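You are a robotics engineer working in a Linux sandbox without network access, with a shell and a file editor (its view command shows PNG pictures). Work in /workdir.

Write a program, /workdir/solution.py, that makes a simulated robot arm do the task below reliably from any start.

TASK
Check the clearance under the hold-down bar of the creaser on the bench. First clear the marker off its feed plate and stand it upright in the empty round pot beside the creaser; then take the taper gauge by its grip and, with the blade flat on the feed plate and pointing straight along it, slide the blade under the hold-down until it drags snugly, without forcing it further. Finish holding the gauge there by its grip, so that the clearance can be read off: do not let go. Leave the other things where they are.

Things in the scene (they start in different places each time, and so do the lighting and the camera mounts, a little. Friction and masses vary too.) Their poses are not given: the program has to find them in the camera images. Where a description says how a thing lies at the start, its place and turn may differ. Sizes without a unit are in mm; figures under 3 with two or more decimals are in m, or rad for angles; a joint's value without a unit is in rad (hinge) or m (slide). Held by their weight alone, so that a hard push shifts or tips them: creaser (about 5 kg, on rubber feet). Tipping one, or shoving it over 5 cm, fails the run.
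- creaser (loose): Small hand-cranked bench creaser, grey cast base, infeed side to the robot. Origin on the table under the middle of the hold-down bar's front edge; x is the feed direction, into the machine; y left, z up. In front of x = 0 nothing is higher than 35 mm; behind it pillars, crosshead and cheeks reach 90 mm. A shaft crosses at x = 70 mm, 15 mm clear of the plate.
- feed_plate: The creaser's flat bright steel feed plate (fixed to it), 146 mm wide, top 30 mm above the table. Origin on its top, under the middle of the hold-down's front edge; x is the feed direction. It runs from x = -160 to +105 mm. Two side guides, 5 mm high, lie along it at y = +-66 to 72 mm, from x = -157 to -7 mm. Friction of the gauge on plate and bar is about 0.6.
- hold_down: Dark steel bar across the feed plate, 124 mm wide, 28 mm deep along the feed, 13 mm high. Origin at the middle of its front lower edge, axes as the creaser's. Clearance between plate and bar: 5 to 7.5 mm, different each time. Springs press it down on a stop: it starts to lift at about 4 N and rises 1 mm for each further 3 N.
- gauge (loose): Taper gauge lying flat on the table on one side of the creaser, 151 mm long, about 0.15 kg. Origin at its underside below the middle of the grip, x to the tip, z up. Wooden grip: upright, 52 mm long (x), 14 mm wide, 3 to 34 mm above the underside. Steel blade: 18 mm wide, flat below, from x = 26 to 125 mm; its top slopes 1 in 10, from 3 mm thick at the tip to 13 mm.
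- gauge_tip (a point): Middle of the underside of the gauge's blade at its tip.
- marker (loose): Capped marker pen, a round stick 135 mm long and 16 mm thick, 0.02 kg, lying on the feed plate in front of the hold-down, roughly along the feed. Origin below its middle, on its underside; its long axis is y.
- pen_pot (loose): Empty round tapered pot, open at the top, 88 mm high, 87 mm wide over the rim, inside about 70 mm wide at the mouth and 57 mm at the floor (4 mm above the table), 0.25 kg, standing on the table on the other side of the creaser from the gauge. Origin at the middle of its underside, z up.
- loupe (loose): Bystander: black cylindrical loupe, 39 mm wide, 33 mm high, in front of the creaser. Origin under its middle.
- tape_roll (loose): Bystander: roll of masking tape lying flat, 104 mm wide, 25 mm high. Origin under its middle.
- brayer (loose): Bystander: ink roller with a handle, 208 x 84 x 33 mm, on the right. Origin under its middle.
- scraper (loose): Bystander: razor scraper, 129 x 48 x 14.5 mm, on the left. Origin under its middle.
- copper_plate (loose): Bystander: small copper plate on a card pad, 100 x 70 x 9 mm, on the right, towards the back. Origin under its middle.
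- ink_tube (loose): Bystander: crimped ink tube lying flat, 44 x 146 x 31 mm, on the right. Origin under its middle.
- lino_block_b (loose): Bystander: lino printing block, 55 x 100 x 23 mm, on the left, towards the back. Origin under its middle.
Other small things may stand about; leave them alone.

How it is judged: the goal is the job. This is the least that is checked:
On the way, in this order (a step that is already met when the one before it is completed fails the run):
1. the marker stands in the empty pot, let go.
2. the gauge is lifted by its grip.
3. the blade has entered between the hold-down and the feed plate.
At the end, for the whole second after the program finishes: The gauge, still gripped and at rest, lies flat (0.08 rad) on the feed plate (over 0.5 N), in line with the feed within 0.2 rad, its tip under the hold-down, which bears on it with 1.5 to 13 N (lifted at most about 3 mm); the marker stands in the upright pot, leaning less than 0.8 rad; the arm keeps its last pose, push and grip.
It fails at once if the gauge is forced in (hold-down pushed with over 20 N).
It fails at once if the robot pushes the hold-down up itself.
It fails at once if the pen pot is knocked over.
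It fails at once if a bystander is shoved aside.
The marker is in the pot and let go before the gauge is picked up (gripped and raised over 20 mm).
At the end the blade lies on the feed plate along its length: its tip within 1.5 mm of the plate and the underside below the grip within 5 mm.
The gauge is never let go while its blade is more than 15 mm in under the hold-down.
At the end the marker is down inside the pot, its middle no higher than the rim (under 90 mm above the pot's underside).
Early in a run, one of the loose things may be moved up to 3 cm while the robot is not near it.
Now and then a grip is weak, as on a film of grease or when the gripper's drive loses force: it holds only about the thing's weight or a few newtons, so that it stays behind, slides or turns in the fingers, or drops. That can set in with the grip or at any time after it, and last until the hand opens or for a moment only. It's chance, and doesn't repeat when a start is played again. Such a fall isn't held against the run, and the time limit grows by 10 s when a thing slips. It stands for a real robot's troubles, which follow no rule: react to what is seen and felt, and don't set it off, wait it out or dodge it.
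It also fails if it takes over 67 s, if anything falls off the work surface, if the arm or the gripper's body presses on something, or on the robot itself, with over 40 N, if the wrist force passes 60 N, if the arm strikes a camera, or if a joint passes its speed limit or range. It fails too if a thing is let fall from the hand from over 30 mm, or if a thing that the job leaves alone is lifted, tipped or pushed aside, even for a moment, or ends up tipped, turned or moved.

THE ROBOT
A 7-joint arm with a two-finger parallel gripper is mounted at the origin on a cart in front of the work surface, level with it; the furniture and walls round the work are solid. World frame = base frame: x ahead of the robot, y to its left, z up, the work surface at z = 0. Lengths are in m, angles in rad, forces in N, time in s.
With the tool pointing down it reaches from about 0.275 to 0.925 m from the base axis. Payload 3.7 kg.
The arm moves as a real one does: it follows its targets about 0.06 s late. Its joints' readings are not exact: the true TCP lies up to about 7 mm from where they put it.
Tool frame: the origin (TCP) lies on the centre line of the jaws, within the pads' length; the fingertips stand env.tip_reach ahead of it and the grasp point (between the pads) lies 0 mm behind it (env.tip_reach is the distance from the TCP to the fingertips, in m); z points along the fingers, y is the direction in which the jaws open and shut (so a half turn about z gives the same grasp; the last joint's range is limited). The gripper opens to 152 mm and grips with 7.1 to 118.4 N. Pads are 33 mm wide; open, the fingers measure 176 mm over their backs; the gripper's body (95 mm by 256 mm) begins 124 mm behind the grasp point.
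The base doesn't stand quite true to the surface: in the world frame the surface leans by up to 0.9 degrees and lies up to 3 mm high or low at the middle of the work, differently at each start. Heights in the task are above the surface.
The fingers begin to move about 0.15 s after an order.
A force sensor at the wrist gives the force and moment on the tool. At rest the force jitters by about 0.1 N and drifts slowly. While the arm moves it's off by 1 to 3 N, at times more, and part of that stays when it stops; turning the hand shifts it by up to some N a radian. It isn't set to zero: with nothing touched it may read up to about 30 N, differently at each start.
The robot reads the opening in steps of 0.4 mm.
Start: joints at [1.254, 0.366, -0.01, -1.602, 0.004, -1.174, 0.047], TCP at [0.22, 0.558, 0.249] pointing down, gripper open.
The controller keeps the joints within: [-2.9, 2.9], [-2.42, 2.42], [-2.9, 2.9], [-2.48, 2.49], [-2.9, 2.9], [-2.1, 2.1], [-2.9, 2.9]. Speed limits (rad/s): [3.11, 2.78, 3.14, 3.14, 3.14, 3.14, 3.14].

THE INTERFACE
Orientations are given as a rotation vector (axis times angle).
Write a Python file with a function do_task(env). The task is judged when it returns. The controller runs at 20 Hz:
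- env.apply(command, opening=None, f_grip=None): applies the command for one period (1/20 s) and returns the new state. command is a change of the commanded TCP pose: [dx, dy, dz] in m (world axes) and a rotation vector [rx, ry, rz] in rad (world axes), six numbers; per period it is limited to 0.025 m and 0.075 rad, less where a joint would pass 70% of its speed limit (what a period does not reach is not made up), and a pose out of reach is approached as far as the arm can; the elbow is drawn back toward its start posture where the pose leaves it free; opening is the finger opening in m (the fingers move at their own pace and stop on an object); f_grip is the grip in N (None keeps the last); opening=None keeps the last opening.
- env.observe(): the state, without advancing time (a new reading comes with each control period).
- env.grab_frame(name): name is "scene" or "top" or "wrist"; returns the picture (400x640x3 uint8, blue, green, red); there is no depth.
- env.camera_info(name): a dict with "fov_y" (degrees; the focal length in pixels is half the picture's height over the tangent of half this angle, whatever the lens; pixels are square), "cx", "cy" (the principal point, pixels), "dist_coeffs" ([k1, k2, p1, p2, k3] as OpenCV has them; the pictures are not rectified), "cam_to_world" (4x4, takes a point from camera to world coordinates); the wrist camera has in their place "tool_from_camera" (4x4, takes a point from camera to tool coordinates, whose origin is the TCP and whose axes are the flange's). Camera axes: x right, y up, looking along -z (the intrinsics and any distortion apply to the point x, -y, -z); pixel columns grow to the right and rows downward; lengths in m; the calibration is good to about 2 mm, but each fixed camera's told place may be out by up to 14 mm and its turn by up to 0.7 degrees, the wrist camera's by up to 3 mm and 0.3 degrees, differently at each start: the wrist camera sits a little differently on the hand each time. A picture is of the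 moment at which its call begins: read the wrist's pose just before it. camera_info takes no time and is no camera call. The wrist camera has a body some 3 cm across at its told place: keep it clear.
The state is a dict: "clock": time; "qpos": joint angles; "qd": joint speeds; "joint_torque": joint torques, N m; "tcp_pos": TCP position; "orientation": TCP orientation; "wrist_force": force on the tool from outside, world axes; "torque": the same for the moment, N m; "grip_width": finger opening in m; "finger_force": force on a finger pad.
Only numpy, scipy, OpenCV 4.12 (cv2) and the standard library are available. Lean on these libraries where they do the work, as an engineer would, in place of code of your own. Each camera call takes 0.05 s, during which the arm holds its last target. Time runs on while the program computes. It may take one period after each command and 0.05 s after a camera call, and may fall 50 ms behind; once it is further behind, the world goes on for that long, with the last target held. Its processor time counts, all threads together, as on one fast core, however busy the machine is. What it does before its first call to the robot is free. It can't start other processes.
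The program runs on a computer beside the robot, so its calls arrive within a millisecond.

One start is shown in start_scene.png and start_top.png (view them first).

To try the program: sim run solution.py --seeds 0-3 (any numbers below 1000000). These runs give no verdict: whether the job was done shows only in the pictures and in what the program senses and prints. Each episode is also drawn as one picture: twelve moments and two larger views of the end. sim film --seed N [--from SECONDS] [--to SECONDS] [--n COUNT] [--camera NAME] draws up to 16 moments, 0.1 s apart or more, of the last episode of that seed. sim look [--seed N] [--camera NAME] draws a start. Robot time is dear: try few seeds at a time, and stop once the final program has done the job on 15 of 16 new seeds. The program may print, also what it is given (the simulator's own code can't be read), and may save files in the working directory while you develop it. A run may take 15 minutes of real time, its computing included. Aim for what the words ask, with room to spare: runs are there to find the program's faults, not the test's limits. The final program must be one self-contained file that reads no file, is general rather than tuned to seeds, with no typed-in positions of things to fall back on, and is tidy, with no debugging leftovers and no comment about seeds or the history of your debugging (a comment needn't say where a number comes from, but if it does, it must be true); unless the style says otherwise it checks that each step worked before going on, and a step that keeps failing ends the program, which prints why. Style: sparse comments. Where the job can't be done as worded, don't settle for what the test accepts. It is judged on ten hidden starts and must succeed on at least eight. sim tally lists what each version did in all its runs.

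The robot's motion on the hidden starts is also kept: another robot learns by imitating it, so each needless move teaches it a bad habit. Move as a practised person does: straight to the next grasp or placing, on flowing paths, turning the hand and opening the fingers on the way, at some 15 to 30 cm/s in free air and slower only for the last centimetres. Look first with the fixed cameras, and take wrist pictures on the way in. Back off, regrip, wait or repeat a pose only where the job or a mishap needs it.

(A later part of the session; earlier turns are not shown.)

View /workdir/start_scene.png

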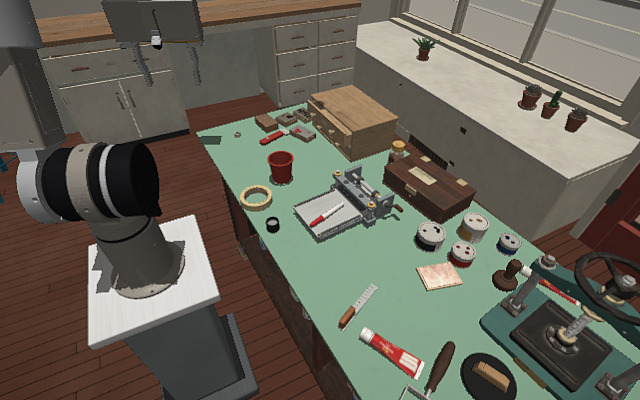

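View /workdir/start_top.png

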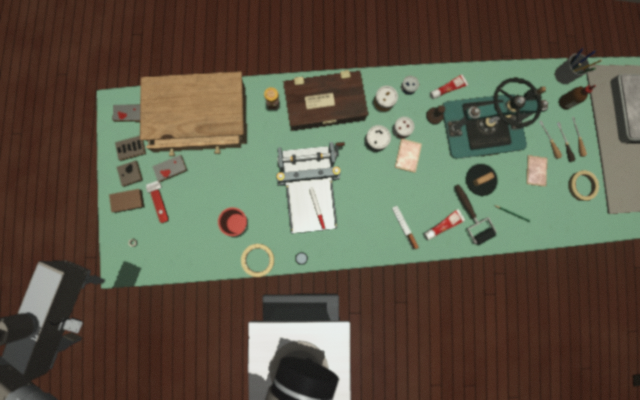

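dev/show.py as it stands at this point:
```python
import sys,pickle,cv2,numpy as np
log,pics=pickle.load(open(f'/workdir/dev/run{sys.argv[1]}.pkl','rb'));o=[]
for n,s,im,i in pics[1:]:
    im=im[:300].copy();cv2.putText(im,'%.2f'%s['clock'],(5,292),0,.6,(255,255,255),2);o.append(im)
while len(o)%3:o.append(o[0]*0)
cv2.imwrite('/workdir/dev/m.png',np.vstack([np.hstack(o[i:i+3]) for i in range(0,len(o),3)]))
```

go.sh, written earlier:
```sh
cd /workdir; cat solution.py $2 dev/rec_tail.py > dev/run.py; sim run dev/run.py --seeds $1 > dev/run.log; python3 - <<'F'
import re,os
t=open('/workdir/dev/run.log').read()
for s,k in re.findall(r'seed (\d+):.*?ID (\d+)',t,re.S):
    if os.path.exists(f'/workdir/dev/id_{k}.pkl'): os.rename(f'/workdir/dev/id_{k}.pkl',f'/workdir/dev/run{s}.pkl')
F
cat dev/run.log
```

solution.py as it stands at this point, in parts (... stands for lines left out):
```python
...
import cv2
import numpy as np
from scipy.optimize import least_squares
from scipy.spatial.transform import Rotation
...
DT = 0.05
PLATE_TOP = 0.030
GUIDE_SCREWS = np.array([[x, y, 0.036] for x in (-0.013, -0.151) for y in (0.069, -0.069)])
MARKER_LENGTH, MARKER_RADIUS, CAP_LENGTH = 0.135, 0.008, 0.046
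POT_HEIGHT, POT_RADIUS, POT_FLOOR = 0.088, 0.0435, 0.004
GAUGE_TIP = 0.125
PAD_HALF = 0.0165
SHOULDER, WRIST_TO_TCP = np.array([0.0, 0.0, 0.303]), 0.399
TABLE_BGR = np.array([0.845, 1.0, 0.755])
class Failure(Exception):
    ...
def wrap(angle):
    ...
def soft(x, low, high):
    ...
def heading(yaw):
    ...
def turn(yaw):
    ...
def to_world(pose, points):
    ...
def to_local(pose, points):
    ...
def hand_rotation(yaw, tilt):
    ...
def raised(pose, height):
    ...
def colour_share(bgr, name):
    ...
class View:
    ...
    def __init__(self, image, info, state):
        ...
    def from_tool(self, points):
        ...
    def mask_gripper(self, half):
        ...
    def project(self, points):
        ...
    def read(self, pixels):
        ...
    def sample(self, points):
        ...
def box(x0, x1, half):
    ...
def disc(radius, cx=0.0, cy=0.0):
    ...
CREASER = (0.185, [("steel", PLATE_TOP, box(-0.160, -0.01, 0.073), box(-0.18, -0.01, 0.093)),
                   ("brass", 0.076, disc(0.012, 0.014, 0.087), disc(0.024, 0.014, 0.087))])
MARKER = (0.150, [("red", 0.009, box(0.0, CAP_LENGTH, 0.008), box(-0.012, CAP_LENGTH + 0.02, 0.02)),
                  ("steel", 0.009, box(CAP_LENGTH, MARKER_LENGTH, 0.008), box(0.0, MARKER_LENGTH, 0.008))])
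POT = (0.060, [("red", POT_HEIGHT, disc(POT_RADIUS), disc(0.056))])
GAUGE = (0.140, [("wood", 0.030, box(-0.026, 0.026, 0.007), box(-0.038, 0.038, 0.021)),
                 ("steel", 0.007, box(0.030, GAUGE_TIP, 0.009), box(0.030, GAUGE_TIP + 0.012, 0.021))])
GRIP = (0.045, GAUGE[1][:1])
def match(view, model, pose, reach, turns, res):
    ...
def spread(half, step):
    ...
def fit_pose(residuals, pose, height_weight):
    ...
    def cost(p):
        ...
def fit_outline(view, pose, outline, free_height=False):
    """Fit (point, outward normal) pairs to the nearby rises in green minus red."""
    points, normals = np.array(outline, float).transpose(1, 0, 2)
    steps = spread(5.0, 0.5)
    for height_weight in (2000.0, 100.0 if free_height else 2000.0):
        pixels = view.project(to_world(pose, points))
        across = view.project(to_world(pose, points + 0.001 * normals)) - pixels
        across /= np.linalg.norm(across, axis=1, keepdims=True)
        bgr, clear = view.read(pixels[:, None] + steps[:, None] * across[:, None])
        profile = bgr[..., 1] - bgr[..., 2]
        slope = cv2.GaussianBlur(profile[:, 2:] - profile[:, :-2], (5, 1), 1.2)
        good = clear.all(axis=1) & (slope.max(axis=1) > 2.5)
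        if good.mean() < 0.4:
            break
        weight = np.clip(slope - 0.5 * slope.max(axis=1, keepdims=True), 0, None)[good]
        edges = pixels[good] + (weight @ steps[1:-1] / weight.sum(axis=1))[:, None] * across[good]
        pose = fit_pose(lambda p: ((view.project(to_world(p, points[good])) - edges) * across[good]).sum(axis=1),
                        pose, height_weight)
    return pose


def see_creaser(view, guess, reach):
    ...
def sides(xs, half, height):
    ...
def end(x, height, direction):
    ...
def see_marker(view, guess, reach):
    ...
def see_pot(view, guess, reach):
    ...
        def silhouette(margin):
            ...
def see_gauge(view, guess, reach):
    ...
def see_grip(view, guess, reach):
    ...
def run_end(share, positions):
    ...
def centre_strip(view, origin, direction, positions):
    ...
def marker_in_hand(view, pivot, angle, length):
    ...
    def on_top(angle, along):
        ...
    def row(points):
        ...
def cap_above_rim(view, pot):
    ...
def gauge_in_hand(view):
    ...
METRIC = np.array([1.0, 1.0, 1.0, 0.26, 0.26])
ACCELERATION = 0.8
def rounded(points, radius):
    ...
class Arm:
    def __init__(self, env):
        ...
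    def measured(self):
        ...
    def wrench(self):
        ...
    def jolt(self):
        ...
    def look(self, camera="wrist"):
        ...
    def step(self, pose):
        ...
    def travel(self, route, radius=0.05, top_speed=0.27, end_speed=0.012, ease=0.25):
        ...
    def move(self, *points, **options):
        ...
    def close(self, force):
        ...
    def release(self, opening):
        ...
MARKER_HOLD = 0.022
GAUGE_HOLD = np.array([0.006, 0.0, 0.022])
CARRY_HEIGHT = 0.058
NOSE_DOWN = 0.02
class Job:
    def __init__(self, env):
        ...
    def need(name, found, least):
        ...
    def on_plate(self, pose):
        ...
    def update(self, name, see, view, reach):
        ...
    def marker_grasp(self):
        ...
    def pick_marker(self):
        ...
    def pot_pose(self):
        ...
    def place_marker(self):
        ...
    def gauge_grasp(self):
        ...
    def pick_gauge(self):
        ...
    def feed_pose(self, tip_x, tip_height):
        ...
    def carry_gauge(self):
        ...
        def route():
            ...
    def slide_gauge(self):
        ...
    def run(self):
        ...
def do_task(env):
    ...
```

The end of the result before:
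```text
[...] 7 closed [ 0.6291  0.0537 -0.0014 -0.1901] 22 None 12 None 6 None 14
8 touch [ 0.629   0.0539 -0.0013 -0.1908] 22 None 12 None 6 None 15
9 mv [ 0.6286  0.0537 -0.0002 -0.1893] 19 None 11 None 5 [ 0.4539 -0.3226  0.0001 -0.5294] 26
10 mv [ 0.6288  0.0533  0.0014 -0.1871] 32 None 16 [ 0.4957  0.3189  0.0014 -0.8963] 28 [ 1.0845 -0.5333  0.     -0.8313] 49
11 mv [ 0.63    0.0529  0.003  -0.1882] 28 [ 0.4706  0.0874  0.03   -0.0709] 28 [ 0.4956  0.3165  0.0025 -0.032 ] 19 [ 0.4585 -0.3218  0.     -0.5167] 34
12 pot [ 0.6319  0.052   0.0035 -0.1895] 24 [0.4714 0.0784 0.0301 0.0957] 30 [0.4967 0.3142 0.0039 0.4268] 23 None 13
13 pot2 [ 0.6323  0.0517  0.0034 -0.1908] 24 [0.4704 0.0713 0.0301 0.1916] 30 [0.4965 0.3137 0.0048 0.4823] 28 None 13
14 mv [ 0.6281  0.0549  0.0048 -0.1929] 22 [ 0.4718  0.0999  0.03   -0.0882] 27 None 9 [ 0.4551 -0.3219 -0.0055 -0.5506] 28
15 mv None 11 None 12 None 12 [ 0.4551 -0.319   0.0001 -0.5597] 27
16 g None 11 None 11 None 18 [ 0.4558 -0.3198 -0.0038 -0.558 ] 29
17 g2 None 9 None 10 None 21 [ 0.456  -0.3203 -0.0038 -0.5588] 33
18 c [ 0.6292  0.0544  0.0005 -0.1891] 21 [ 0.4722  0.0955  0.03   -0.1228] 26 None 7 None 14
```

```bash
cd /workdir; python3 - <<'E'
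s=open('solution.py').read()
s=s.replace('''        pose = fit_pose(lambda p: ((view.project(to_world(p, points[good])) - edges) * across[good]).sum(axis=1),
                        pose, height_weight)
''','''        fit = fit_pose(lambda p: ((view.project(to_world(p, points[good])) - edges) * across[good]).sum(axis=1),
                       pose, height_weight)
        if np.abs(fit - pose)[:3].max() < 0.014:
            pose = fit
''')
open('solution.py','w').write(s)
E
bash dev/go.sh 0-1; python3 dev/show.py 0
```

View /workdir/dev/m.png

```text
seed 0: ran (21.66 s, 0.21 s of it while the program computed)
  peaks (forces smoothed over 0.04 s; joint_speed as a share of its limit): {'wrist_N': 9.34, 'joint_speed': 0.35}
  printed:
    creaser [ 0.63    0.0516 -0.     -0.1858] 2.12
    marker [ 0.4733  0.0885  0.0299 -0.0445] 2.12
    creaser [ 0.6289  0.0533 -0.0003 -0.1902] 2.83
    marker [ 0.4722  0.0913  0.0296 -0.0547] 2.83
    grasp [ 0.4941  0.0901  0.0485 -0.0547  0.3   ] [ 0.4948  0.0901  0.0503 -0.0547  0.3026]
    width 0.012416 [ 0.4945  0.0907  0.0493 -0.0539  0.3017]
    pot None 5.38
    in hand (np.float64(0.3), 0.11300000000000002) 0.3
    pot None 5.97
    in hand (np.float64(0.3), np.float64(0.11300000000000002)) 0.3
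    pot [ 0.4988  0.3219  0.0075 -1.3629] 6.53
    in hand (np.float64(0.3), np.float64(0.11300000000000002)) 0.3
    pot [ 0.4994  0.3225  0.0079 -1.5579] 6.97
    in hand (np.float64(0.3), np.float64(0.11300000000000002)) 0.3
    cap True
    gauge [ 0.4561 -0.3221  0.0001 -0.4874] 10.78
    gauge [ 0.4555 -0.3205 -0.0041 -0.5541] 11.57
    width 0.013968 [ 0.4609 -0.3231  0.019  -0.5554  0.0019]
    seat [0.0253 0.1193] [0.006  0.0006 0.0231]
    seat [0.0253 0.1193]
    creaser [ 0.6288  0.0547  0.0022 -0.191 ] 14.57
    seat [0.0253 0.1193]
    x -50.0 h 5.0 [-54.4   4.    6.4] -0.0226 [0. 0. 0.] [0. 0. 0.] 49.9
    x -48.8 h 4.6 [-52.7   3.9   5. ] -0.0225 [-0.4 -0.2 -0.1] [-0.02  0.01  0.01] 18.0
    x -47.5 h 4.3 [-51.    3.2   4.5] -0.022 [ 0.1 -0.7  0.5] [-0.06  0.03  0.  ] 18.0
    x -46.2 h 4.0 [-49.1   2.5   4.5] -0.0205 [ 0.4 -0.1  0.6] [-0.03 -0.01 -0.01] 18.0
    x -45.0 h 3.6 [-47.    1.9   4.7] -0.0187 [-0.3  0.2  0.1] [0.04 0.01 0.01] 18.0
    x -43.8 h 3.3 [-44.9   1.2   4.7] -0.0173 [-0.3 -0.2  0.1] [-0.01 -0.03  0.  ] 18.0
    x -42.5 h 2.9 [-43.2   0.7   4.5] -0.0165 [-0.  -0.7  0.5] [-0.04 -0.04 -0.  ] 18.0
    x -41.2 h 2.6 [-41.7   0.6   4.1] -0.0164 [0.7 0.2 0.2] [-0.02 -0.01 -0.01] 18.0
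    x -40.0 h 2.2 [-40.3   0.5   3.7] -0.0163 [ 0.7 -0.  -0. ] [-0.02 -0.01  0.  ] 18.0
    x -38.7 h 1.9 [-39.    0.5   3.2] -0.0162 [0.5 0.1 0.3] [-0.02 -0.02 -0.  ] 18.0
    x -37.5 h 1.5 [-37.6   0.5   2.8] -0.016 [ 0.1  0.2 -0.1] [-0.02 -0.01  0.  ] 18.0
    x -36.2 h 1.1 [-36.2   0.6   2.3] -0.0158 [-0.   0.1  0. ] [-0.02 -0.01 -0.  ] 18.0
    x -35.0 h 0.8 [-34.8   0.6   1.9] -0.0155 [0.  0.  0.1] [-0.01  0.01 -0.  ] 18.0
    x -33.7 h 0.4 [-33.4   0.7   1.5] -0.0151 [ 0.1  0.2 -0.5] [-0.03 -0.01 -0.  ] 18.0
    x -32.5 h 0.1 [-32.    0.8   1.2] -0.0147 [-0.2  0.4 -0. ] [-0.02 -0.01  0.02] 18.0
    x -31.2 h -0.3 [-30.6   0.9   0.8] -0.0144 [ 0.8 -0.1 -0.1] [ 0.01 -0.09  0.02] 18.0
    x -30.0 h -0.6 [-29.7   0.8   0.5] -0.0153 [ 0.1 -0.1  0.3] [-0.02 -0.02  0.01] 18.0
    x -28.7 h -1.0 [-28.8   0.6   0.1] -0.0162 [ 0.  -0.  -0.2] [-0.03  0.01  0.01] 18.0
    x -27.5 h -1.3 [-27.8   0.6  -0.3] -0.0168 [-0.3 -0.1  0.2] [-0.02 -0.    0.  ] 18.0
    x -26.2 h -1.7 [-26.7   0.6  -0.6] -0.0172 [ 0.1 -0.1 -0.1] [-0.02  0.    0.02] 18.0
    x -25.0 h -2.0 [-25.6   0.6  -0.9] -0.0174 [ 0.  -0.3  0.1] [-0.04 -0.01 -0.  ] 18.0
    x -23.7 h -2.4 [-24.5   0.6  -1.3] -0.0177 [ 0.  -0.1  0.2] [-0.03 -0.01  0.01] 18.0
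    x -22.5 h -2.7 [-23.3   0.7  -1.6] -0.0178 [-0.4 -0.6  0. ] [-0.02 -0.02  0.01] 18.0
    x -21.2 h -3.1 [-22.2   0.8  -2. ] -0.0181 [-1.4 -0.5  2. ] [-0.02  0.08 -0.02] 18.0
    x -20.0 h -3.4 [-21.2   0.8  -2.3] -0.0186 [-2. -0.  3.] [-0.04  0.15  0.01] 18.0
    x -18.7 h -3.4 [-20.1   0.8  -2.6] -0.0188 [-1.9  0.5  3. ] [0.04 0.15 0.01] 18.0
    x -17.5 h -3.4 [-18.8   0.6  -2.8] -0.0188 [-2.   0.1  2.9] [0.04 0.13 0.01] 18.0
    x -16.2 h -3.4 [-17.4   0.5  -2.7] -0.0187 [-1.6  0.2  2.4] [0.01 0.12 0.02] 18.0
    x -15.0 h -3.4 [-16.    0.4  -2.7] -0.0185 [-1.3  0.3  2.1] [-0.01  0.06  0.01] 18.0
    x -13.7 h -3.4 [-14.6   0.4  -2.7] -0.0182 [-0.8  0.5  0.9] [-0.01  0.04  0.01] 18.0
    x -12.5 h -3.5 [-13.3   0.3  -2.7] -0.0181 [-0.9  0.   1.1] [-0.01  0.02 -0.01] 18.0
    x -11.2 h -3.5 [-12.1   0.3  -2.7] -0.0182 [-0.6  0.2  1.6] [-0.02  0.05  0.  ] 18.0
    x -10.0 h -3.5 [-10.9   0.3  -2.8] -0.0184 [-0.9 -0.   2.1] [-0.02  0.08  0.  ] 18.0
    x -8.7 h -3.6 [-9.8  0.3 -2.8] -0.0186 [-1.1 -0.2  2.2] [-0.01  0.11 -0.  ] 18.0
    x -7.5 h -3.6 [-8.6  0.3 -2.8] -0.0187 [-1.9 -0.3  2.7] [-0.03  0.12 -0.01] 18.0
    x -6.2 h -3.6 [-7.4  0.3 -2.8] -0.0187 [-1.8 -0.2  3.2] [-0.03  0.12 -0.01] 18.0
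    x -5.0 h -3.6 [-6.1  0.4 -2.8] -0.0186 [-1.3 -0.2  3. ] [ 0.01  0.12 -0.01] 18.0
    x -3.7 h -3.6 [-4.8  0.4 -2.8] -0.0186 [-1.6  0.1  3.2] [-0.03  0.12  0.01] 18.0
    x -2.5 h -3.6 [-3.6  0.4 -2.8] -0.0185 [-1.5  0.1  2.6] [-0.02  0.11 -0.02] 18.0
    x -1.2 h -3.6 [-2.3  0.4 -2.8] -0.0185 [-1.2 -0.2  2.1] [-0.02  0.1   0.  ] 18.0
    x 0.0 h -3.6 [-1.   0.5 -2.9] -0.0185 [-1.2 -0.1  2.3] [-0.02  0.1   0.01] 18.0
    x 1.3 h -3.6 [ 0.2  0.5 -2.9] -0.0185 [-1.7 -0.   2.2] [-0.02  0.11  0.01] 18.0
    x 2.5 h -3.6 [ 1.4  0.5 -2.9] -0.0186 [-1.4 -0.3  2.1] [-0.01  0.11 -0.02] 18.0
    x 3.8 h -3.6 [ 2.7  0.4 -2.9] -0.0186 [-1.8 -0.2  2.2] [-0.02  0.1  -0.01] 18.0
    x 5.0 h -3.7 [ 3.9  0.4 -2.9] -0.0186 [-1.4  0.2  2.3] [-0.03  0.13  0.  ] 18.0
    x 6.3 h -3.7 [ 5.2  0.4 -2.9] -0.0186 [-1.8  0.3  2.3] [-0.02  0.13  0.  ] 18.0
    x 7.5 h -3.7 [ 6.4  0.4 -3. ] -0.0186 [-2.1  0.1  2.3] [-0.03  0.13  0.  ] 18.0
    x 8.8 h -3.7 [ 7.7  0.4 -3. ] -0.0186 [-1.8  0.3  2.3] [-0.02  0.14  0.  ] 18.0
    x 10.0 h -3.7 [ 8.9  0.4 -3. ] -0.0186 [-2.2  0.1  2.6] [-0.03  0.15 -0.  ] 18.0
    x 11.3 h -3.7 [10.2  0.4 -3. ] -0.0186 [-2.4 -0.   2.7] [-0.01  0.13  0.02] 18.0
    x 12.5 h -3.7 [11.4  0.4 -3. ] -0.0186 [-2.   0.2  2.8] [-0.03  0.14 -0.  ] 18.0
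    x 13.2 h -3.7 [12.7  0.4 -3. ] -0.0185 [-1.2 -0.   3.1] [0.01 0.1  0.  ] 18.0
    x 13.9 h -3.7 [13.6  0.4 -3.1] -0.0185 [-1.6  0.3  3. ] [-0.    0.14  0.01] 18.0
    x 14.6 h -3.7 [14.2  0.4 -3.1] -0.0186 [-1.9  0.3  3.2] [ 0.01  0.14 -0.  ] 18.0
    x 15.3 h -3.7 [14.8  0.4 -3.1] -0.0187 [-2.1  0.2  3.3] [-0.02  0.16  0.01] 18.0
    x 16.0 h -3.7 [15.4  0.4 -3. ] -0.0187 [-1.6 -0.1  2.6] [-0.03  0.1   0.  ] 18.0
    x 16.7 h -3.7 [16.2  0.4 -3. ] -0.0185 [-1.   0.3  2. ] [-0.03  0.08 -0.01] 18.0
    x 17.4 h -3.8 [17.   0.5 -3. ] -0.0183 [-0.9  0.   1.5] [-0.02  0.05 -0.  ] 18.0
    x 18.1 h -3.8 [17.7  0.5 -3. ] -0.0183 [-0.9 -0.1  1.4] [-0.01  0.05  0.  ] 18.0
    x 18.8 h -3.8 [18.3  0.5 -3.1] -0.0184 [-1.3 -0.5  2. ] [-0.02  0.09 -0.01] 18.0
    x 19.5 h -3.8 [19.   0.5 -3.1] -0.0185 [-1.6 -0.2  2.4] [-0.02  0.1   0.  ] 18.0
    x 20.2 h -3.8 [19.6  0.5 -3.1] -0.0186 [-1.5 -0.1  3.1] [-0.02  0.13 -0.  ] 18.0
    x 20.9 h -3.8 [20.3  0.4 -3.1] -0.0187 [-2.   0.1  3.4] [-0.    0.22 -0.  ] 18.0
    x 21.6 h -3.8 [20.8  0.4 -3.1] -0.0192 [-3.1  0.   3.4] [0.03 0.46 0.02] 18.0
    x 22.3 h -3.8 [21.1  0.4 -3.2] -0.0198 [-3.6  0.   3.1] [0.04 0.68 0.02] 18.0
    x 23.0 h -3.8 [21.5  0.3 -3.3] -0.0205 [-4.7 -0.   3.4] [0.06 0.93 0.03] 18.0
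    x 23.7 h -3.8 [21.9  0.3 -3.3] -0.0211 [-5.9  0.2  3.6] [0.09 1.21 0.04] 18.0
    x 24.4 h -3.8 [22.2  0.3 -3.4] -0.0218 [-6.8  0.5  3. ] [0.13 1.43 0.03] 18.0
    x 25.1 h -3.8 [22.5  0.2 -3.5] -0.0226 [-7.3  0.4  3.4] [0.13 1.66 0.04] 18.0
    x 25.8 h -3.8 [22.8  0.2 -3.6] -0.0233 [-8.1  0.5  3.3] [0.14 1.79 0.05] 18.0
    x 26.5 h -3.8 [23.3  0.2 -3.6] -0.0237 [-8.1  0.2  3.5] [0.11 1.83 0.03] 18.0
    x 27.2 h -3.8 [23.9  0.1 -3.7] -0.0239 [-8.3  0.6  3.3] [0.08 1.89 0.04] 18.0
    x 27.9 h -3.8 [24.5  0.1 -3.7] -0.0241 [-8.6  0.4  3.2] [0.09 1.93 0.04] 18.0
    x 28.6 h -3.8 [25.1  0.1 -3.7] -0.0244 [-8.6  0.1  3.5] [0.08 2.03 0.02] 18.0
    x 29.3 h -3.8 [25.6  0.1 -3.7] -0.0246 [-9.1 -0.1  3. ] [0.07 2.07 0.03] 18.0
    x 30.0 h -3.8 [26.2  0.  -3.7] -0.0249 [-9.2 -0.1  3.3] [0.08 2.13 0.03] 18.0
    [-8.9 -0.2  3.1] [0.08 2.16 0.03] [-3.2  0.6  0.  -0.1 -5. ]
    [-9.2  0.3  3.2] [0.17 2.19 0.04] [-3.   0.6 -0.1 -0.1 -5.1]
    [-9.1  1.2  3. ] [0.34 2.13 0.1 ] [-3.   0.5 -0.1 -0.2 -5.2]
    [-9.2  1.5  3. ] [0.47 2.2  0.15] [-3.   0.5 -0.1 -0.3 -5.2]
    [-8.9  1.7  2.2] [0.52 2.08 0.17] [-2.9  0.4 -0.1 -0.4 -5.1]
    [-8.   1.9  1.3] [0.58 2.01 0.19] [-2.8  0.4 -0.  -0.5 -5. ]
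    [-7.9  2.1  0.6] [0.64 2.   0.2 ] [-2.7  0.3  0.  -0.6 -4.9]
    [-7.6  2.5  0.4] [0.72 2.01 0.25] [-2.7  0.3  0.  -0.8 -4.8]
    [-7.3  2.5 -0.3] [0.76 1.96 0.25] [-2.6  0.2  0.1 -0.9 -4.7]
    [-6.6  2.5 -0.7] [0.8  1.88 0.28] [-2.5  0.1  0.1 -1.1 -4.5]
    [-6.7  3.  -1. ] [0.86 1.92 0.28] [-2.5  0.   0.2 -1.2 -4.4]
    [-6.5  3.3 -1.3] [0.91 1.9  0.32] [-2.4 -0.   0.2 -1.3 -4.3]
    [-6.3  3.2 -1.7] [0.95 1.86 0.33] [-2.3 -0.1  0.2 -1.5 -4.2]
    [-6.2  3.3 -1.7] [0.98 1.82 0.34] [-2.3 -0.2  0.3 -1.7 -4.1]
    [-6.3  3.3 -1.7] [0.98 1.81 0.34] [-2.2 -0.3  0.3 -1.9 -4. ]
    [-6.4  3.5 -1.7] [1.04 1.85 0.35] [-2.2 -0.4  0.3 -2.  -4. ]
    [-6.4  3.5 -1.8] [1.07 1.86 0.38] [-2.1 -0.4  0.4 -2.2 -3.9]
    [-6.   3.7 -2. ] [1.09 1.82 0.38] [-2.1 -0.5  0.4 -2.3 -3.8]
    [-6.3  3.5 -1.8] [1.09 1.87 0.37] [-2.1 -0.6  0.4 -2.5 -3.8]
    [-6.4  4.  -1.7] [1.16 1.87 0.41] [-2.  -0.7  0.5 -2.7 -3.7]
    [-5.8  4.2 -2.1] [1.17 1.76 0.4 ] [-2.  -0.7  0.5 -2.8 -3.6]
    [-5.9  4.2 -2.1] [1.17 1.78 0.39] [-1.9 -0.8  0.5 -3.  -3.6]
    [-6.   4.4 -2. ] [1.24 1.88 0.41] [-1.9 -0.9  0.5 -3.1 -3.5]
    [-6.5  4.  -1.2] [1.17 1.85 0.4 ] [-1.9 -1.   0.5 -3.4 -3.5]
    seat [0.025  0.1598]
    ID 408869
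seed 1: ran (21.87 s, 0.28 s of it while the program computed)
  peaks (forces smoothed over 0.04 s; joint_speed as a share of its limit): {'wrist_N': 30.26, 'joint_speed': 0.38}
  printed:
    creaser [ 0.5171 -0.0418 -0.0003  0.1914] 2.42
    marker [ 0.3515 -0.0755  0.0296  0.1424] 2.42
    creaser [ 0.5167 -0.0391 -0.0018  0.185 ] 3.17
    marker [ 0.3508 -0.0701  0.0281  0.1384] 3.17
    grasp [ 0.3726 -0.0671  0.0447  0.1384  0.13  ] [ 0.3733 -0.0671  0.0466  0.1383  0.1331]
    width 0.01358 [ 0.373  -0.0668  0.0456  0.1383  0.1321]
    pot None 5.53
    in hand (np.float64(0.13002081873409588), 0.11300000000000002) 0.13002081873409588
    pot None 6.12
    in hand (np.float64(0.13002081873409588), np.float64(0.11300000000000002)) 0.13002081873409588
    pot [ 0.4592 -0.3169 -0.0001  1.1153] 6.62
    in hand (np.float64(0.13002081873409588), np.float64(0.11400000000000002)) 0.13002081873409588
    pot [ 0.4574 -0.3098  0.0017  1.3458] 7.08
    in hand (np.float64(0.13002081873409588), np.float64(0.11300000000000002)) 0.13002081873409588
    cap True
    gauge [ 0.376   0.2309  0.0011 -0.1854] 10.97
    gauge [ 0.3759  0.2317 -0.0029 -0.1867] 11.82
    width 0.013968 [ 0.3813  0.2316  0.0195 -0.1908 -0.0008]
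    seat [0.0255 0.1198] [0.0053 0.0009 0.0224]
    seat [0.0255 0.1198]
    creaser [ 0.5172 -0.0398 -0.0015  0.1865] 14.47
    seat [0.026  0.1598]
    x -50.0 h 5.0 [-56.8  -0.2   6.8] -0.0274 [0. 0. 0.] [0. 0. 0.] 50.0
    x -48.8 h 4.6 [-54.9  -0.1   5.7] -0.0264 [ 1.4  0.1 -2.8] [ 0.03 -0.2   0.02] 18.0
    x -47.5 h 4.3 [-52.9   0.1   5.3] -0.0249 [ 0.9  0.6 -1.6] [ 0.04 -0.14  0.02] 18.0
    x -46.2 h 4.0 [-50.5   0.2   5.2] -0.0228 [ 1.1 -0.1 -1.1] [ 0.03 -0.1   0.01] 18.0
    x -45.0 h 3.6 [-47.9   0.2   5. ] -0.0204 [ 1.7 -0.7 -1.2] [ 0.01 -0.14 -0.01] 18.0
    x -43.8 h 3.3 [-45.7   0.2   4.8] -0.019 [ 1.2 -0.4 -0.4] [ 0.01 -0.16 -0.  ] 18.0
    x -42.5 h 2.9 [-44.1   0.3   4.5] -0.0186 [-0.2 -0.3  1.2] [0.01 0.   0.02] 18.0
    x -41.2 h 2.6 [-42.7   0.3   4. ] -0.0187 [-1.3  0.5  2.2] [0.04 0.1  0.01] 18.0
    x -40.0 h 2.2 [-41.5   0.3   3.6] -0.0189 [-1.5  0.3  2. ] [0.02 0.12 0.01] 18.0
    x -38.7 h 1.9 [-40.2   0.3   3.1] -0.019 [-1.6  0.2  1.8] [0.02 0.13 0.02] 18.0
    x -37.5 h 1.5 [-38.9   0.3   2.7] -0.019 [-1.5  0.4  1.9] [0.01 0.09 0.02] 18.0
    x -36.2 h 1.1 [-37.6   0.3   2.3] -0.019 [-1.3  0.2  1.7] [0.02 0.11 0.02] 18.0
    x -35.0 h 0.8 [-36.2   0.3   1.9] -0.019 [-1.1  0.4  1.4] [0.03 0.12 0.01] 18.0
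    x -33.7 h 0.4 [-34.9   0.3   1.5] -0.0189 [-1.2  0.4  1.7] [0.03 0.13 0.  ] 18.0
    x -32.5 h 0.1 [-33.6   0.3   1.2] -0.0189 [-1.6 -0.   2. ] [0.01 0.16 0.01] 18.0
    x -31.2 h -0.3 [-32.4   0.3   0.8] -0.0189 [-1.5  0.3  2.3] [0.01 0.22 0.02] 18.0
    x -30.0 h -0.6 [-31.7   0.3   0.5] -0.0198 [-13.3   0.5  25.6] [0.28 3.58 0.02] 18.0
    x -28.7 h -0.1 [-31.2   0.2   0.1] -0.0205 [-13.3   2.9  24.9] [0.85 3.61 0.08] 18.0
    x -27.5 h 0.3 [-30.8   0.3   0.1] -0.0216 [-12.8   0.8  13. ] [0.29 2.9  0.06] 18.0
    x -26.2 h 0.5 [-28.   -0.1   0.5] -0.0184 [-1.3 -0.  -1.2] [ 0.02  0.11 -0.01] 18.0
    x -25.0 h 0.4 [-24.9  -0.4   1. ] -0.0152 [ 0.4  0.8 -0.6] [-0.01 -0.13  0.01] 18.0
    x -23.7 h 0.3 [-22.6  -0.6   1.2] -0.0133 [ 0.7  0.5 -0.9] [-0.   -0.13  0.01] 18.0
    x -22.5 h 0.3 [-20.9  -0.6   1.1] -0.0124 [ 1.1  0.6 -1.2] [ 0.01 -0.11  0.01] 18.0
    x -21.2 h 0.2 [-19.6  -0.7   1. ] -0.0121 [ 1.8  0.1 -0.9] [-0.03 -0.18  0.02] 18.0
    x -20.0 h 0.1 [-18.9  -0.4   0.8] -0.0135 [ 0.8  0.1 -0.8] [ 0.01 -0.09  0.01] 18.0
    x -18.7 h 0.0 [-18.3  -0.2   0.7] -0.0148 [ 0.8 -0.  -1.2] [ 0.03 -0.07  0.  ] 18.0
    x -17.5 h -0.1 [-17.4   0.    0.6] -0.0157 [ 0.5  0.2 -1.4] [ 0.01 -0.09  0.01] 18.0
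    x -16.2 h -0.2 [-16.4   0.1   0.5] -0.0162 [ 0.5  0.1 -1.5] [ 0.01 -0.1   0.01] 18.0
    x -15.0 h -0.2 [-15.3   0.2   0.4] -0.0165 [ 0.9  0.4 -1.3] [ 0.01 -0.1  -0.01] 18.0
    x -13.7 h -0.3 [-14.2   0.4   0.3] -0.0168 [ 0.8  0.2 -1. ] [ 0.02 -0.11  0.01] 18.0
    x -12.5 h -0.4 [-13.    0.5   0.3] -0.017 [ 0.6  0.2 -1. ] [ 0.01 -0.11  0.02] 18.0
    x -11.2 h -0.5 [-11.8   0.6   0.2] -0.0171 [ 0.7  0.5 -1.2] [ 0.   -0.11  0.02] 18.0
    x -10.0 h -0.6 [-10.6   0.7   0.1] -0.0172 [ 0.9  0.  -1.1] [-0.  -0.1 -0. ] 18.0
    x -8.7 h -0.7 [-9.4  0.8  0. ] -0.0173 [ 0.7  0.3 -1.5] [ 0.   -0.11  0.  ] 18.0
    x -7.5 h -0.7 [-8.2  0.9 -0.1] -0.0173 [ 0.7  0.3 -1.2] [ 0.01 -0.11 -0.  ] 18.0
    x -6.2 h -0.8 [-7.   0.7 -0.1] -0.0177 [ 1.  -0.2 -0.9] [-0.04 -0.1  -0.  ] 18.0
    x -5.0 h -0.9 [-5.8  0.5 -0.2] -0.0179 [ 0.6 -0.1 -0.9] [-0.   -0.11  0.01] 18.0
    x -3.7 h -1.0 [-4.6  0.5 -0.2] -0.0181 [ 0.5  0.1 -0.3] [ 0.   -0.    0.02] 18.0
    x -2.5 h -1.1 [-3.7  0.5 -0.3] -0.0189 [-1.  -0.1  1.6] [0.   0.51 0.01] 18.0
    x -1.2 h -1.1 [-3.4  0.6 -0.4] -0.0209 [-5.8 -1.  10.1] [-0.33  1.65 -0.01] 18.0
    x 0.0 h -0.9 [-3.3  0.6 -0.4] -0.0232 [-8.6 -1.6 11.9] [-0.5   2.23  0.01] 18.0
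    x 1.3 h -0.8 [-2.3  0.6 -0.3] -0.0233 [-3.6  0.8  1.7] [0.12 0.62 0.02] 18.0
    x 2.5 h -0.8 [ 0.1  0.6 -0.2] -0.0211 [ 0.2 -0.2 -1.3] [-0.01 -0.08  0.01] 18.0
    x 3.8 h -0.9 [ 2.5  0.6 -0. ] -0.0192 [ 1.  -0.2 -1.7] [-0.   -0.14  0.02] 18.0
    x 5.0 h -1.0 [ 4.4  0.7 -0.1] -0.018 [ 0.9 -0.2 -1.7] [ 0.01 -0.14 -0.01] 18.0
    x 6.3 h -1.1 [ 6.   0.7 -0.2] -0.0172 [ 0.7  0.3 -1.7] [ 0.06 -0.15  0.01] 18.0
    x 7.5 h -1.2 [ 7.5  0.4 -0.3] -0.0168 [ 1.2 -0.2 -1.2] [-0.03 -0.13  0.02] 18.0
    x 8.8 h -1.2 [ 8.5  0.5 -0.5] -0.0175 [ 0.6 -0.1  0.1] [-0.04  0.1   0.01] 18.0
    x 10.0 h -1.3 [ 9.   0.6 -0.6] -0.0192 [-2.4 -0.6  4. ] [-0.23  0.95  0.03] 18.0
    x 11.3 h -1.3 [ 9.   0.7 -0.6] -0.0216 [-6.8 -2.1 11.5] [-0.61  1.98  0.01] 18.0
    x 12.5 h -1.1 [ 9.1  0.7 -0.6] -0.0236 [-8.9 -1.8 11.1] [-0.44  2.06  0.01] 18.0
    x 13.2 h -0.9 [10.7  0.8 -0.5] -0.0226 [ 1.   0.9 -0.7] [-0.03 -0.08  0.  ] 18.0
    x 13.9 h -1.0 [12.7  0.9 -0.3] -0.0208 [ 1.2 -0.  -1. ] [-0.03 -0.22  0.01] 18.0
    x 14.6 h -1.1 [14.2  1.2 -0.3] -0.0197 [ 1.4  0.3 -1.1] [-0.02 -0.17  0.01] 18.0
    x 15.3 h -1.2 [15.2  1.4 -0.3] -0.0191 [ 1.2  0.1 -0.8] [-0.   -0.13  0.  ] 18.0
    x 16.0 h -1.3 [16.   1.5 -0.5] -0.0188 [ 1.   0.3 -1. ] [ 0.01 -0.11  0.01] 18.0
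    x 16.7 h -1.3 [16.8  1.7 -0.6] -0.0184 [ 0.7  0.2 -1. ] [ 0.   -0.11  0.01] 18.0
    x 17.4 h -1.4 [17.5  1.5 -0.6] -0.0184 [-0.1  1.   1.1] [ 0.22  0.3  -0.  ] 18.0
    x 18.1 h -1.5 [17.7  1.3 -0.7] -0.0192 [-2.2  2.7  8.4] [0.74 0.99 0.  ] 18.0
    x 18.8 h -1.3 [17.7  1.3 -0.8] -0.0204 [-4.   3.   9.8] [0.92 1.38 0.1 ] 18.0
    x 19.5 h -1.2 [17.8  1.3 -0.7] -0.0215 [-4.8  2.3  6.7] [0.66 1.33 0.1 ] 18.0
    x 20.2 h -1.1 [19.   1.  -0.6] -0.0204 [ 0.8 -0.  -0.7] [-0.01 -0.15 -0.  ] 18.0
    x 20.9 h -1.2 [20.4  0.7 -0.4] -0.0191 [ 1.5  0.1 -1.1] [ 0.   -0.05  0.01] 18.0
    x 21.6 h -1.3 [21.3  0.6 -0.5] -0.0186 [ 0.   0.3 -2.3] [0.04 0.36 0.03] 18.0
    x 22.3 h -1.4 [22.   0.5 -0.6] -0.0184 [ 0.   0.1 -1.8] [0.05 0.24 0.03] 18.0
    x 23.0 h -1.5 [22.8  0.4 -0.8] -0.0182 [-1.5  0.7  2. ] [0.13 0.67 0.01] 18.0
    x 23.7 h -1.5 [23.   0.4 -0.8] -0.0192 [-3.5  0.5  7. ] [0.15 1.28 0.  ] 18.0
    x 24.4 h -1.4 [23.   0.4 -0.8] -0.0205 [-5.3  0.5  8.3] [0.14 1.7  0.04] 18.0
    x 25.1 h -1.3 [23.3  0.4 -0.8] -0.0211 [-4.1  0.6  3.8] [0.16 1.06 0.02] 18.0
    x 25.8 h -1.3 [24.7  0.3 -0.7] -0.0198 [-0.7 -0.1 -2.6] [0.   0.44 0.  ] 18.0
    x 26.5 h -1.4 [25.8  0.4 -0.7] -0.0191 [-0.9 -0.4 -3.3] [-0.02  0.66 -0.02] 18.0
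    x 27.2 h -1.5 [26.6  0.5 -0.9] -0.0188 [-2.  -0.3  0.3] [-0.03  1.04 -0.  ] 18.0
    x 27.9 h -1.6 [26.7  0.5 -0.9] -0.0203 [-5.6  1.4 10.3] [ 0.48  1.69 -0.06] 18.0
    x 28.6 h -1.5 [26.7  0.5 -0.9] -0.0217 [-7.6  0.9 10.8] [ 0.35  2.11 -0.04] 18.0
    x 29.3 h -1.3 [26.9  0.5 -0.9] -0.0224 [-7.1  0.4  5.3] [0.17 1.7  0.03] 18.0
    x 30.0 h -1.3 [27.7  0.4 -0.8] -0.0219 [-7.1  0.2  1.6] [0.1  2.   0.03] 18.0
    x 30.7 h -1.3 [27.9  0.5 -0.8] -0.0228 [-8.8 -0.6  3.5] [-0.13  2.26 -0.02] 18.0
    x 31.4 h -1.3 [27.9  0.4 -0.9] -0.0241 [-10.5  -0.7   6.9] [-0.11  2.65 -0.02] 18.0
    x 32.1 h -1.2 [28.   0.4 -0.9] -0.0254 [-11.8  -1.    7.8] [-0.13  3.02 -0.  ] 18.0
    x 32.8 h -1.1 [28.2  0.4 -0.9] -0.0263 [-12.1  -0.8   6.3] [-0.05  2.93  0.01] 18.0
    x 33.5 h -1.0 [29.1  0.5 -0.9] -0.0256 [-9.  -0.4  1.9] [0.   2.23 0.01] 18.0
    x 34.2 h -1.1 [30.4  0.5 -0.8] -0.0245 [-6.4 -0.4 -1.3] [-0.04  1.97 -0.01] 18.0
    x 34.9 h -1.1 [31.6  0.6 -0.8] -0.0238 [-5.7 -0.4 -2.7] [-0.06  2.01 -0.03] 18.0
    x 35.6 h -1.3 [32.4  0.6 -0.9] -0.0235 [-7.6 -0.4 -0.5] [-0.02  2.39 -0.  ] 18.0
    [-10.   -0.1   9.9] [ 0.09  2.78 -0.03] [-3.2 -0.   0.2 -0.4 -4.8]
    [-9.9  0.6  8.9] [ 0.24  2.71 -0.  ] [-3.2 -0.   0.3 -0.6 -5.3]
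    [-10.4   1.1  10.5] [0.35 2.84 0.01] [-3.2 -0.   0.2 -0.7 -5.4]
    [-11.3   1.2  12.6] [0.49 3.02 0.02] [-3.2 -0.   0.2 -0.7 -5.5]
    [-10.5   1.4  13.1] [0.48 2.85 0.01] [-3.2 -0.   0.2 -0.7 -5.6]
    [-10.9   1.3  15.1] [0.51 2.89 0.01] [-3.2 -0.   0.2 -0.7 -5.7]
    [-11.6   1.8  17.1] [0.63 3.08 0.  ] [-3.2 -0.   0.2 -0.7 -5.8]
    [-12.2   2.3  18.9] [0.74 3.25 0.01] [-3.2 -0.   0.2 -0.7 -5.8]
    [-10.7   1.6  18. ] [ 0.59  2.86 -0.02] [-3.2 -0.   0.2 -0.7 -6. ]
    [-11.6   2.   20.1] [ 0.71  3.03 -0.02] [-3.2 -0.   0.2 -0.7 -6.1]
    [-11.9   2.4  21.8] [ 0.8   3.2  -0.02] [-3.2 -0.1  0.2 -0.7 -6.1]
    [-12.3   2.6  22.6] [ 0.85  3.34 -0.02] [-3.1 -0.1  0.2 -0.7 -6.2]
    [-11.1   2.2  22.6] [ 0.75  2.98 -0.  ] [-3.1 -0.1  0.2 -0.7 -6.3]
    [-11.5   2.5  23.6] [ 0.8   3.13 -0.02] [-3.1 -0.1  0.2 -0.7 -6.4]
    [-12.    2.6  25.2] [ 0.87  3.27 -0.  ] [-3.1 -0.1  0.2 -0.6 -6.4]
    [-12.2   2.8  25.3] [ 0.9  3.3 -0. ] [-3.1 -0.1  0.1 -0.6 -6.5]
    [-12.4   3.1  26.2] [0.94 3.44 0.01] [-3.1 -0.1  0.1 -0.6 -6.5]
    [-12.5   3.2  26.7] [ 1.    3.48 -0.02] [-3.1 -0.1  0.1 -0.6 -6.6]
    [-11.7   3.   25.7] [ 0.87  3.25 -0.01] [-3.1 -0.   0.1 -0.6 -6.6]
    [-11.6   3.   26.5] [ 0.9   3.15 -0.  ] [-3.1 -0.   0.1 -0.6 -6.7]
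    [-11.6   2.6  26.3] [ 0.86  3.25 -0.03] [-3.1 -0.   0.1 -0.6 -6.8]
    [-11.5   2.9  26.8] [ 0.92  3.28 -0.03] [-3.  -0.   0.1 -0.6 -6.8]
    [-11.9   3.1  27. ] [ 0.93  3.32 -0.02] [-3.  -0.   0.1 -0.6 -6.8]
    [-11.9   3.1  27.4] [ 0.98  3.4  -0.  ] [-3.  -0.   0.1 -0.6 -6.9]
    seat [0.026  0.1598]
    ID 415254
seed 0 drawn, picture: /workdir/pics/film_20_0.png
seed 1 drawn, picture: /workdir/pics/film_20_1.png
2 run
```

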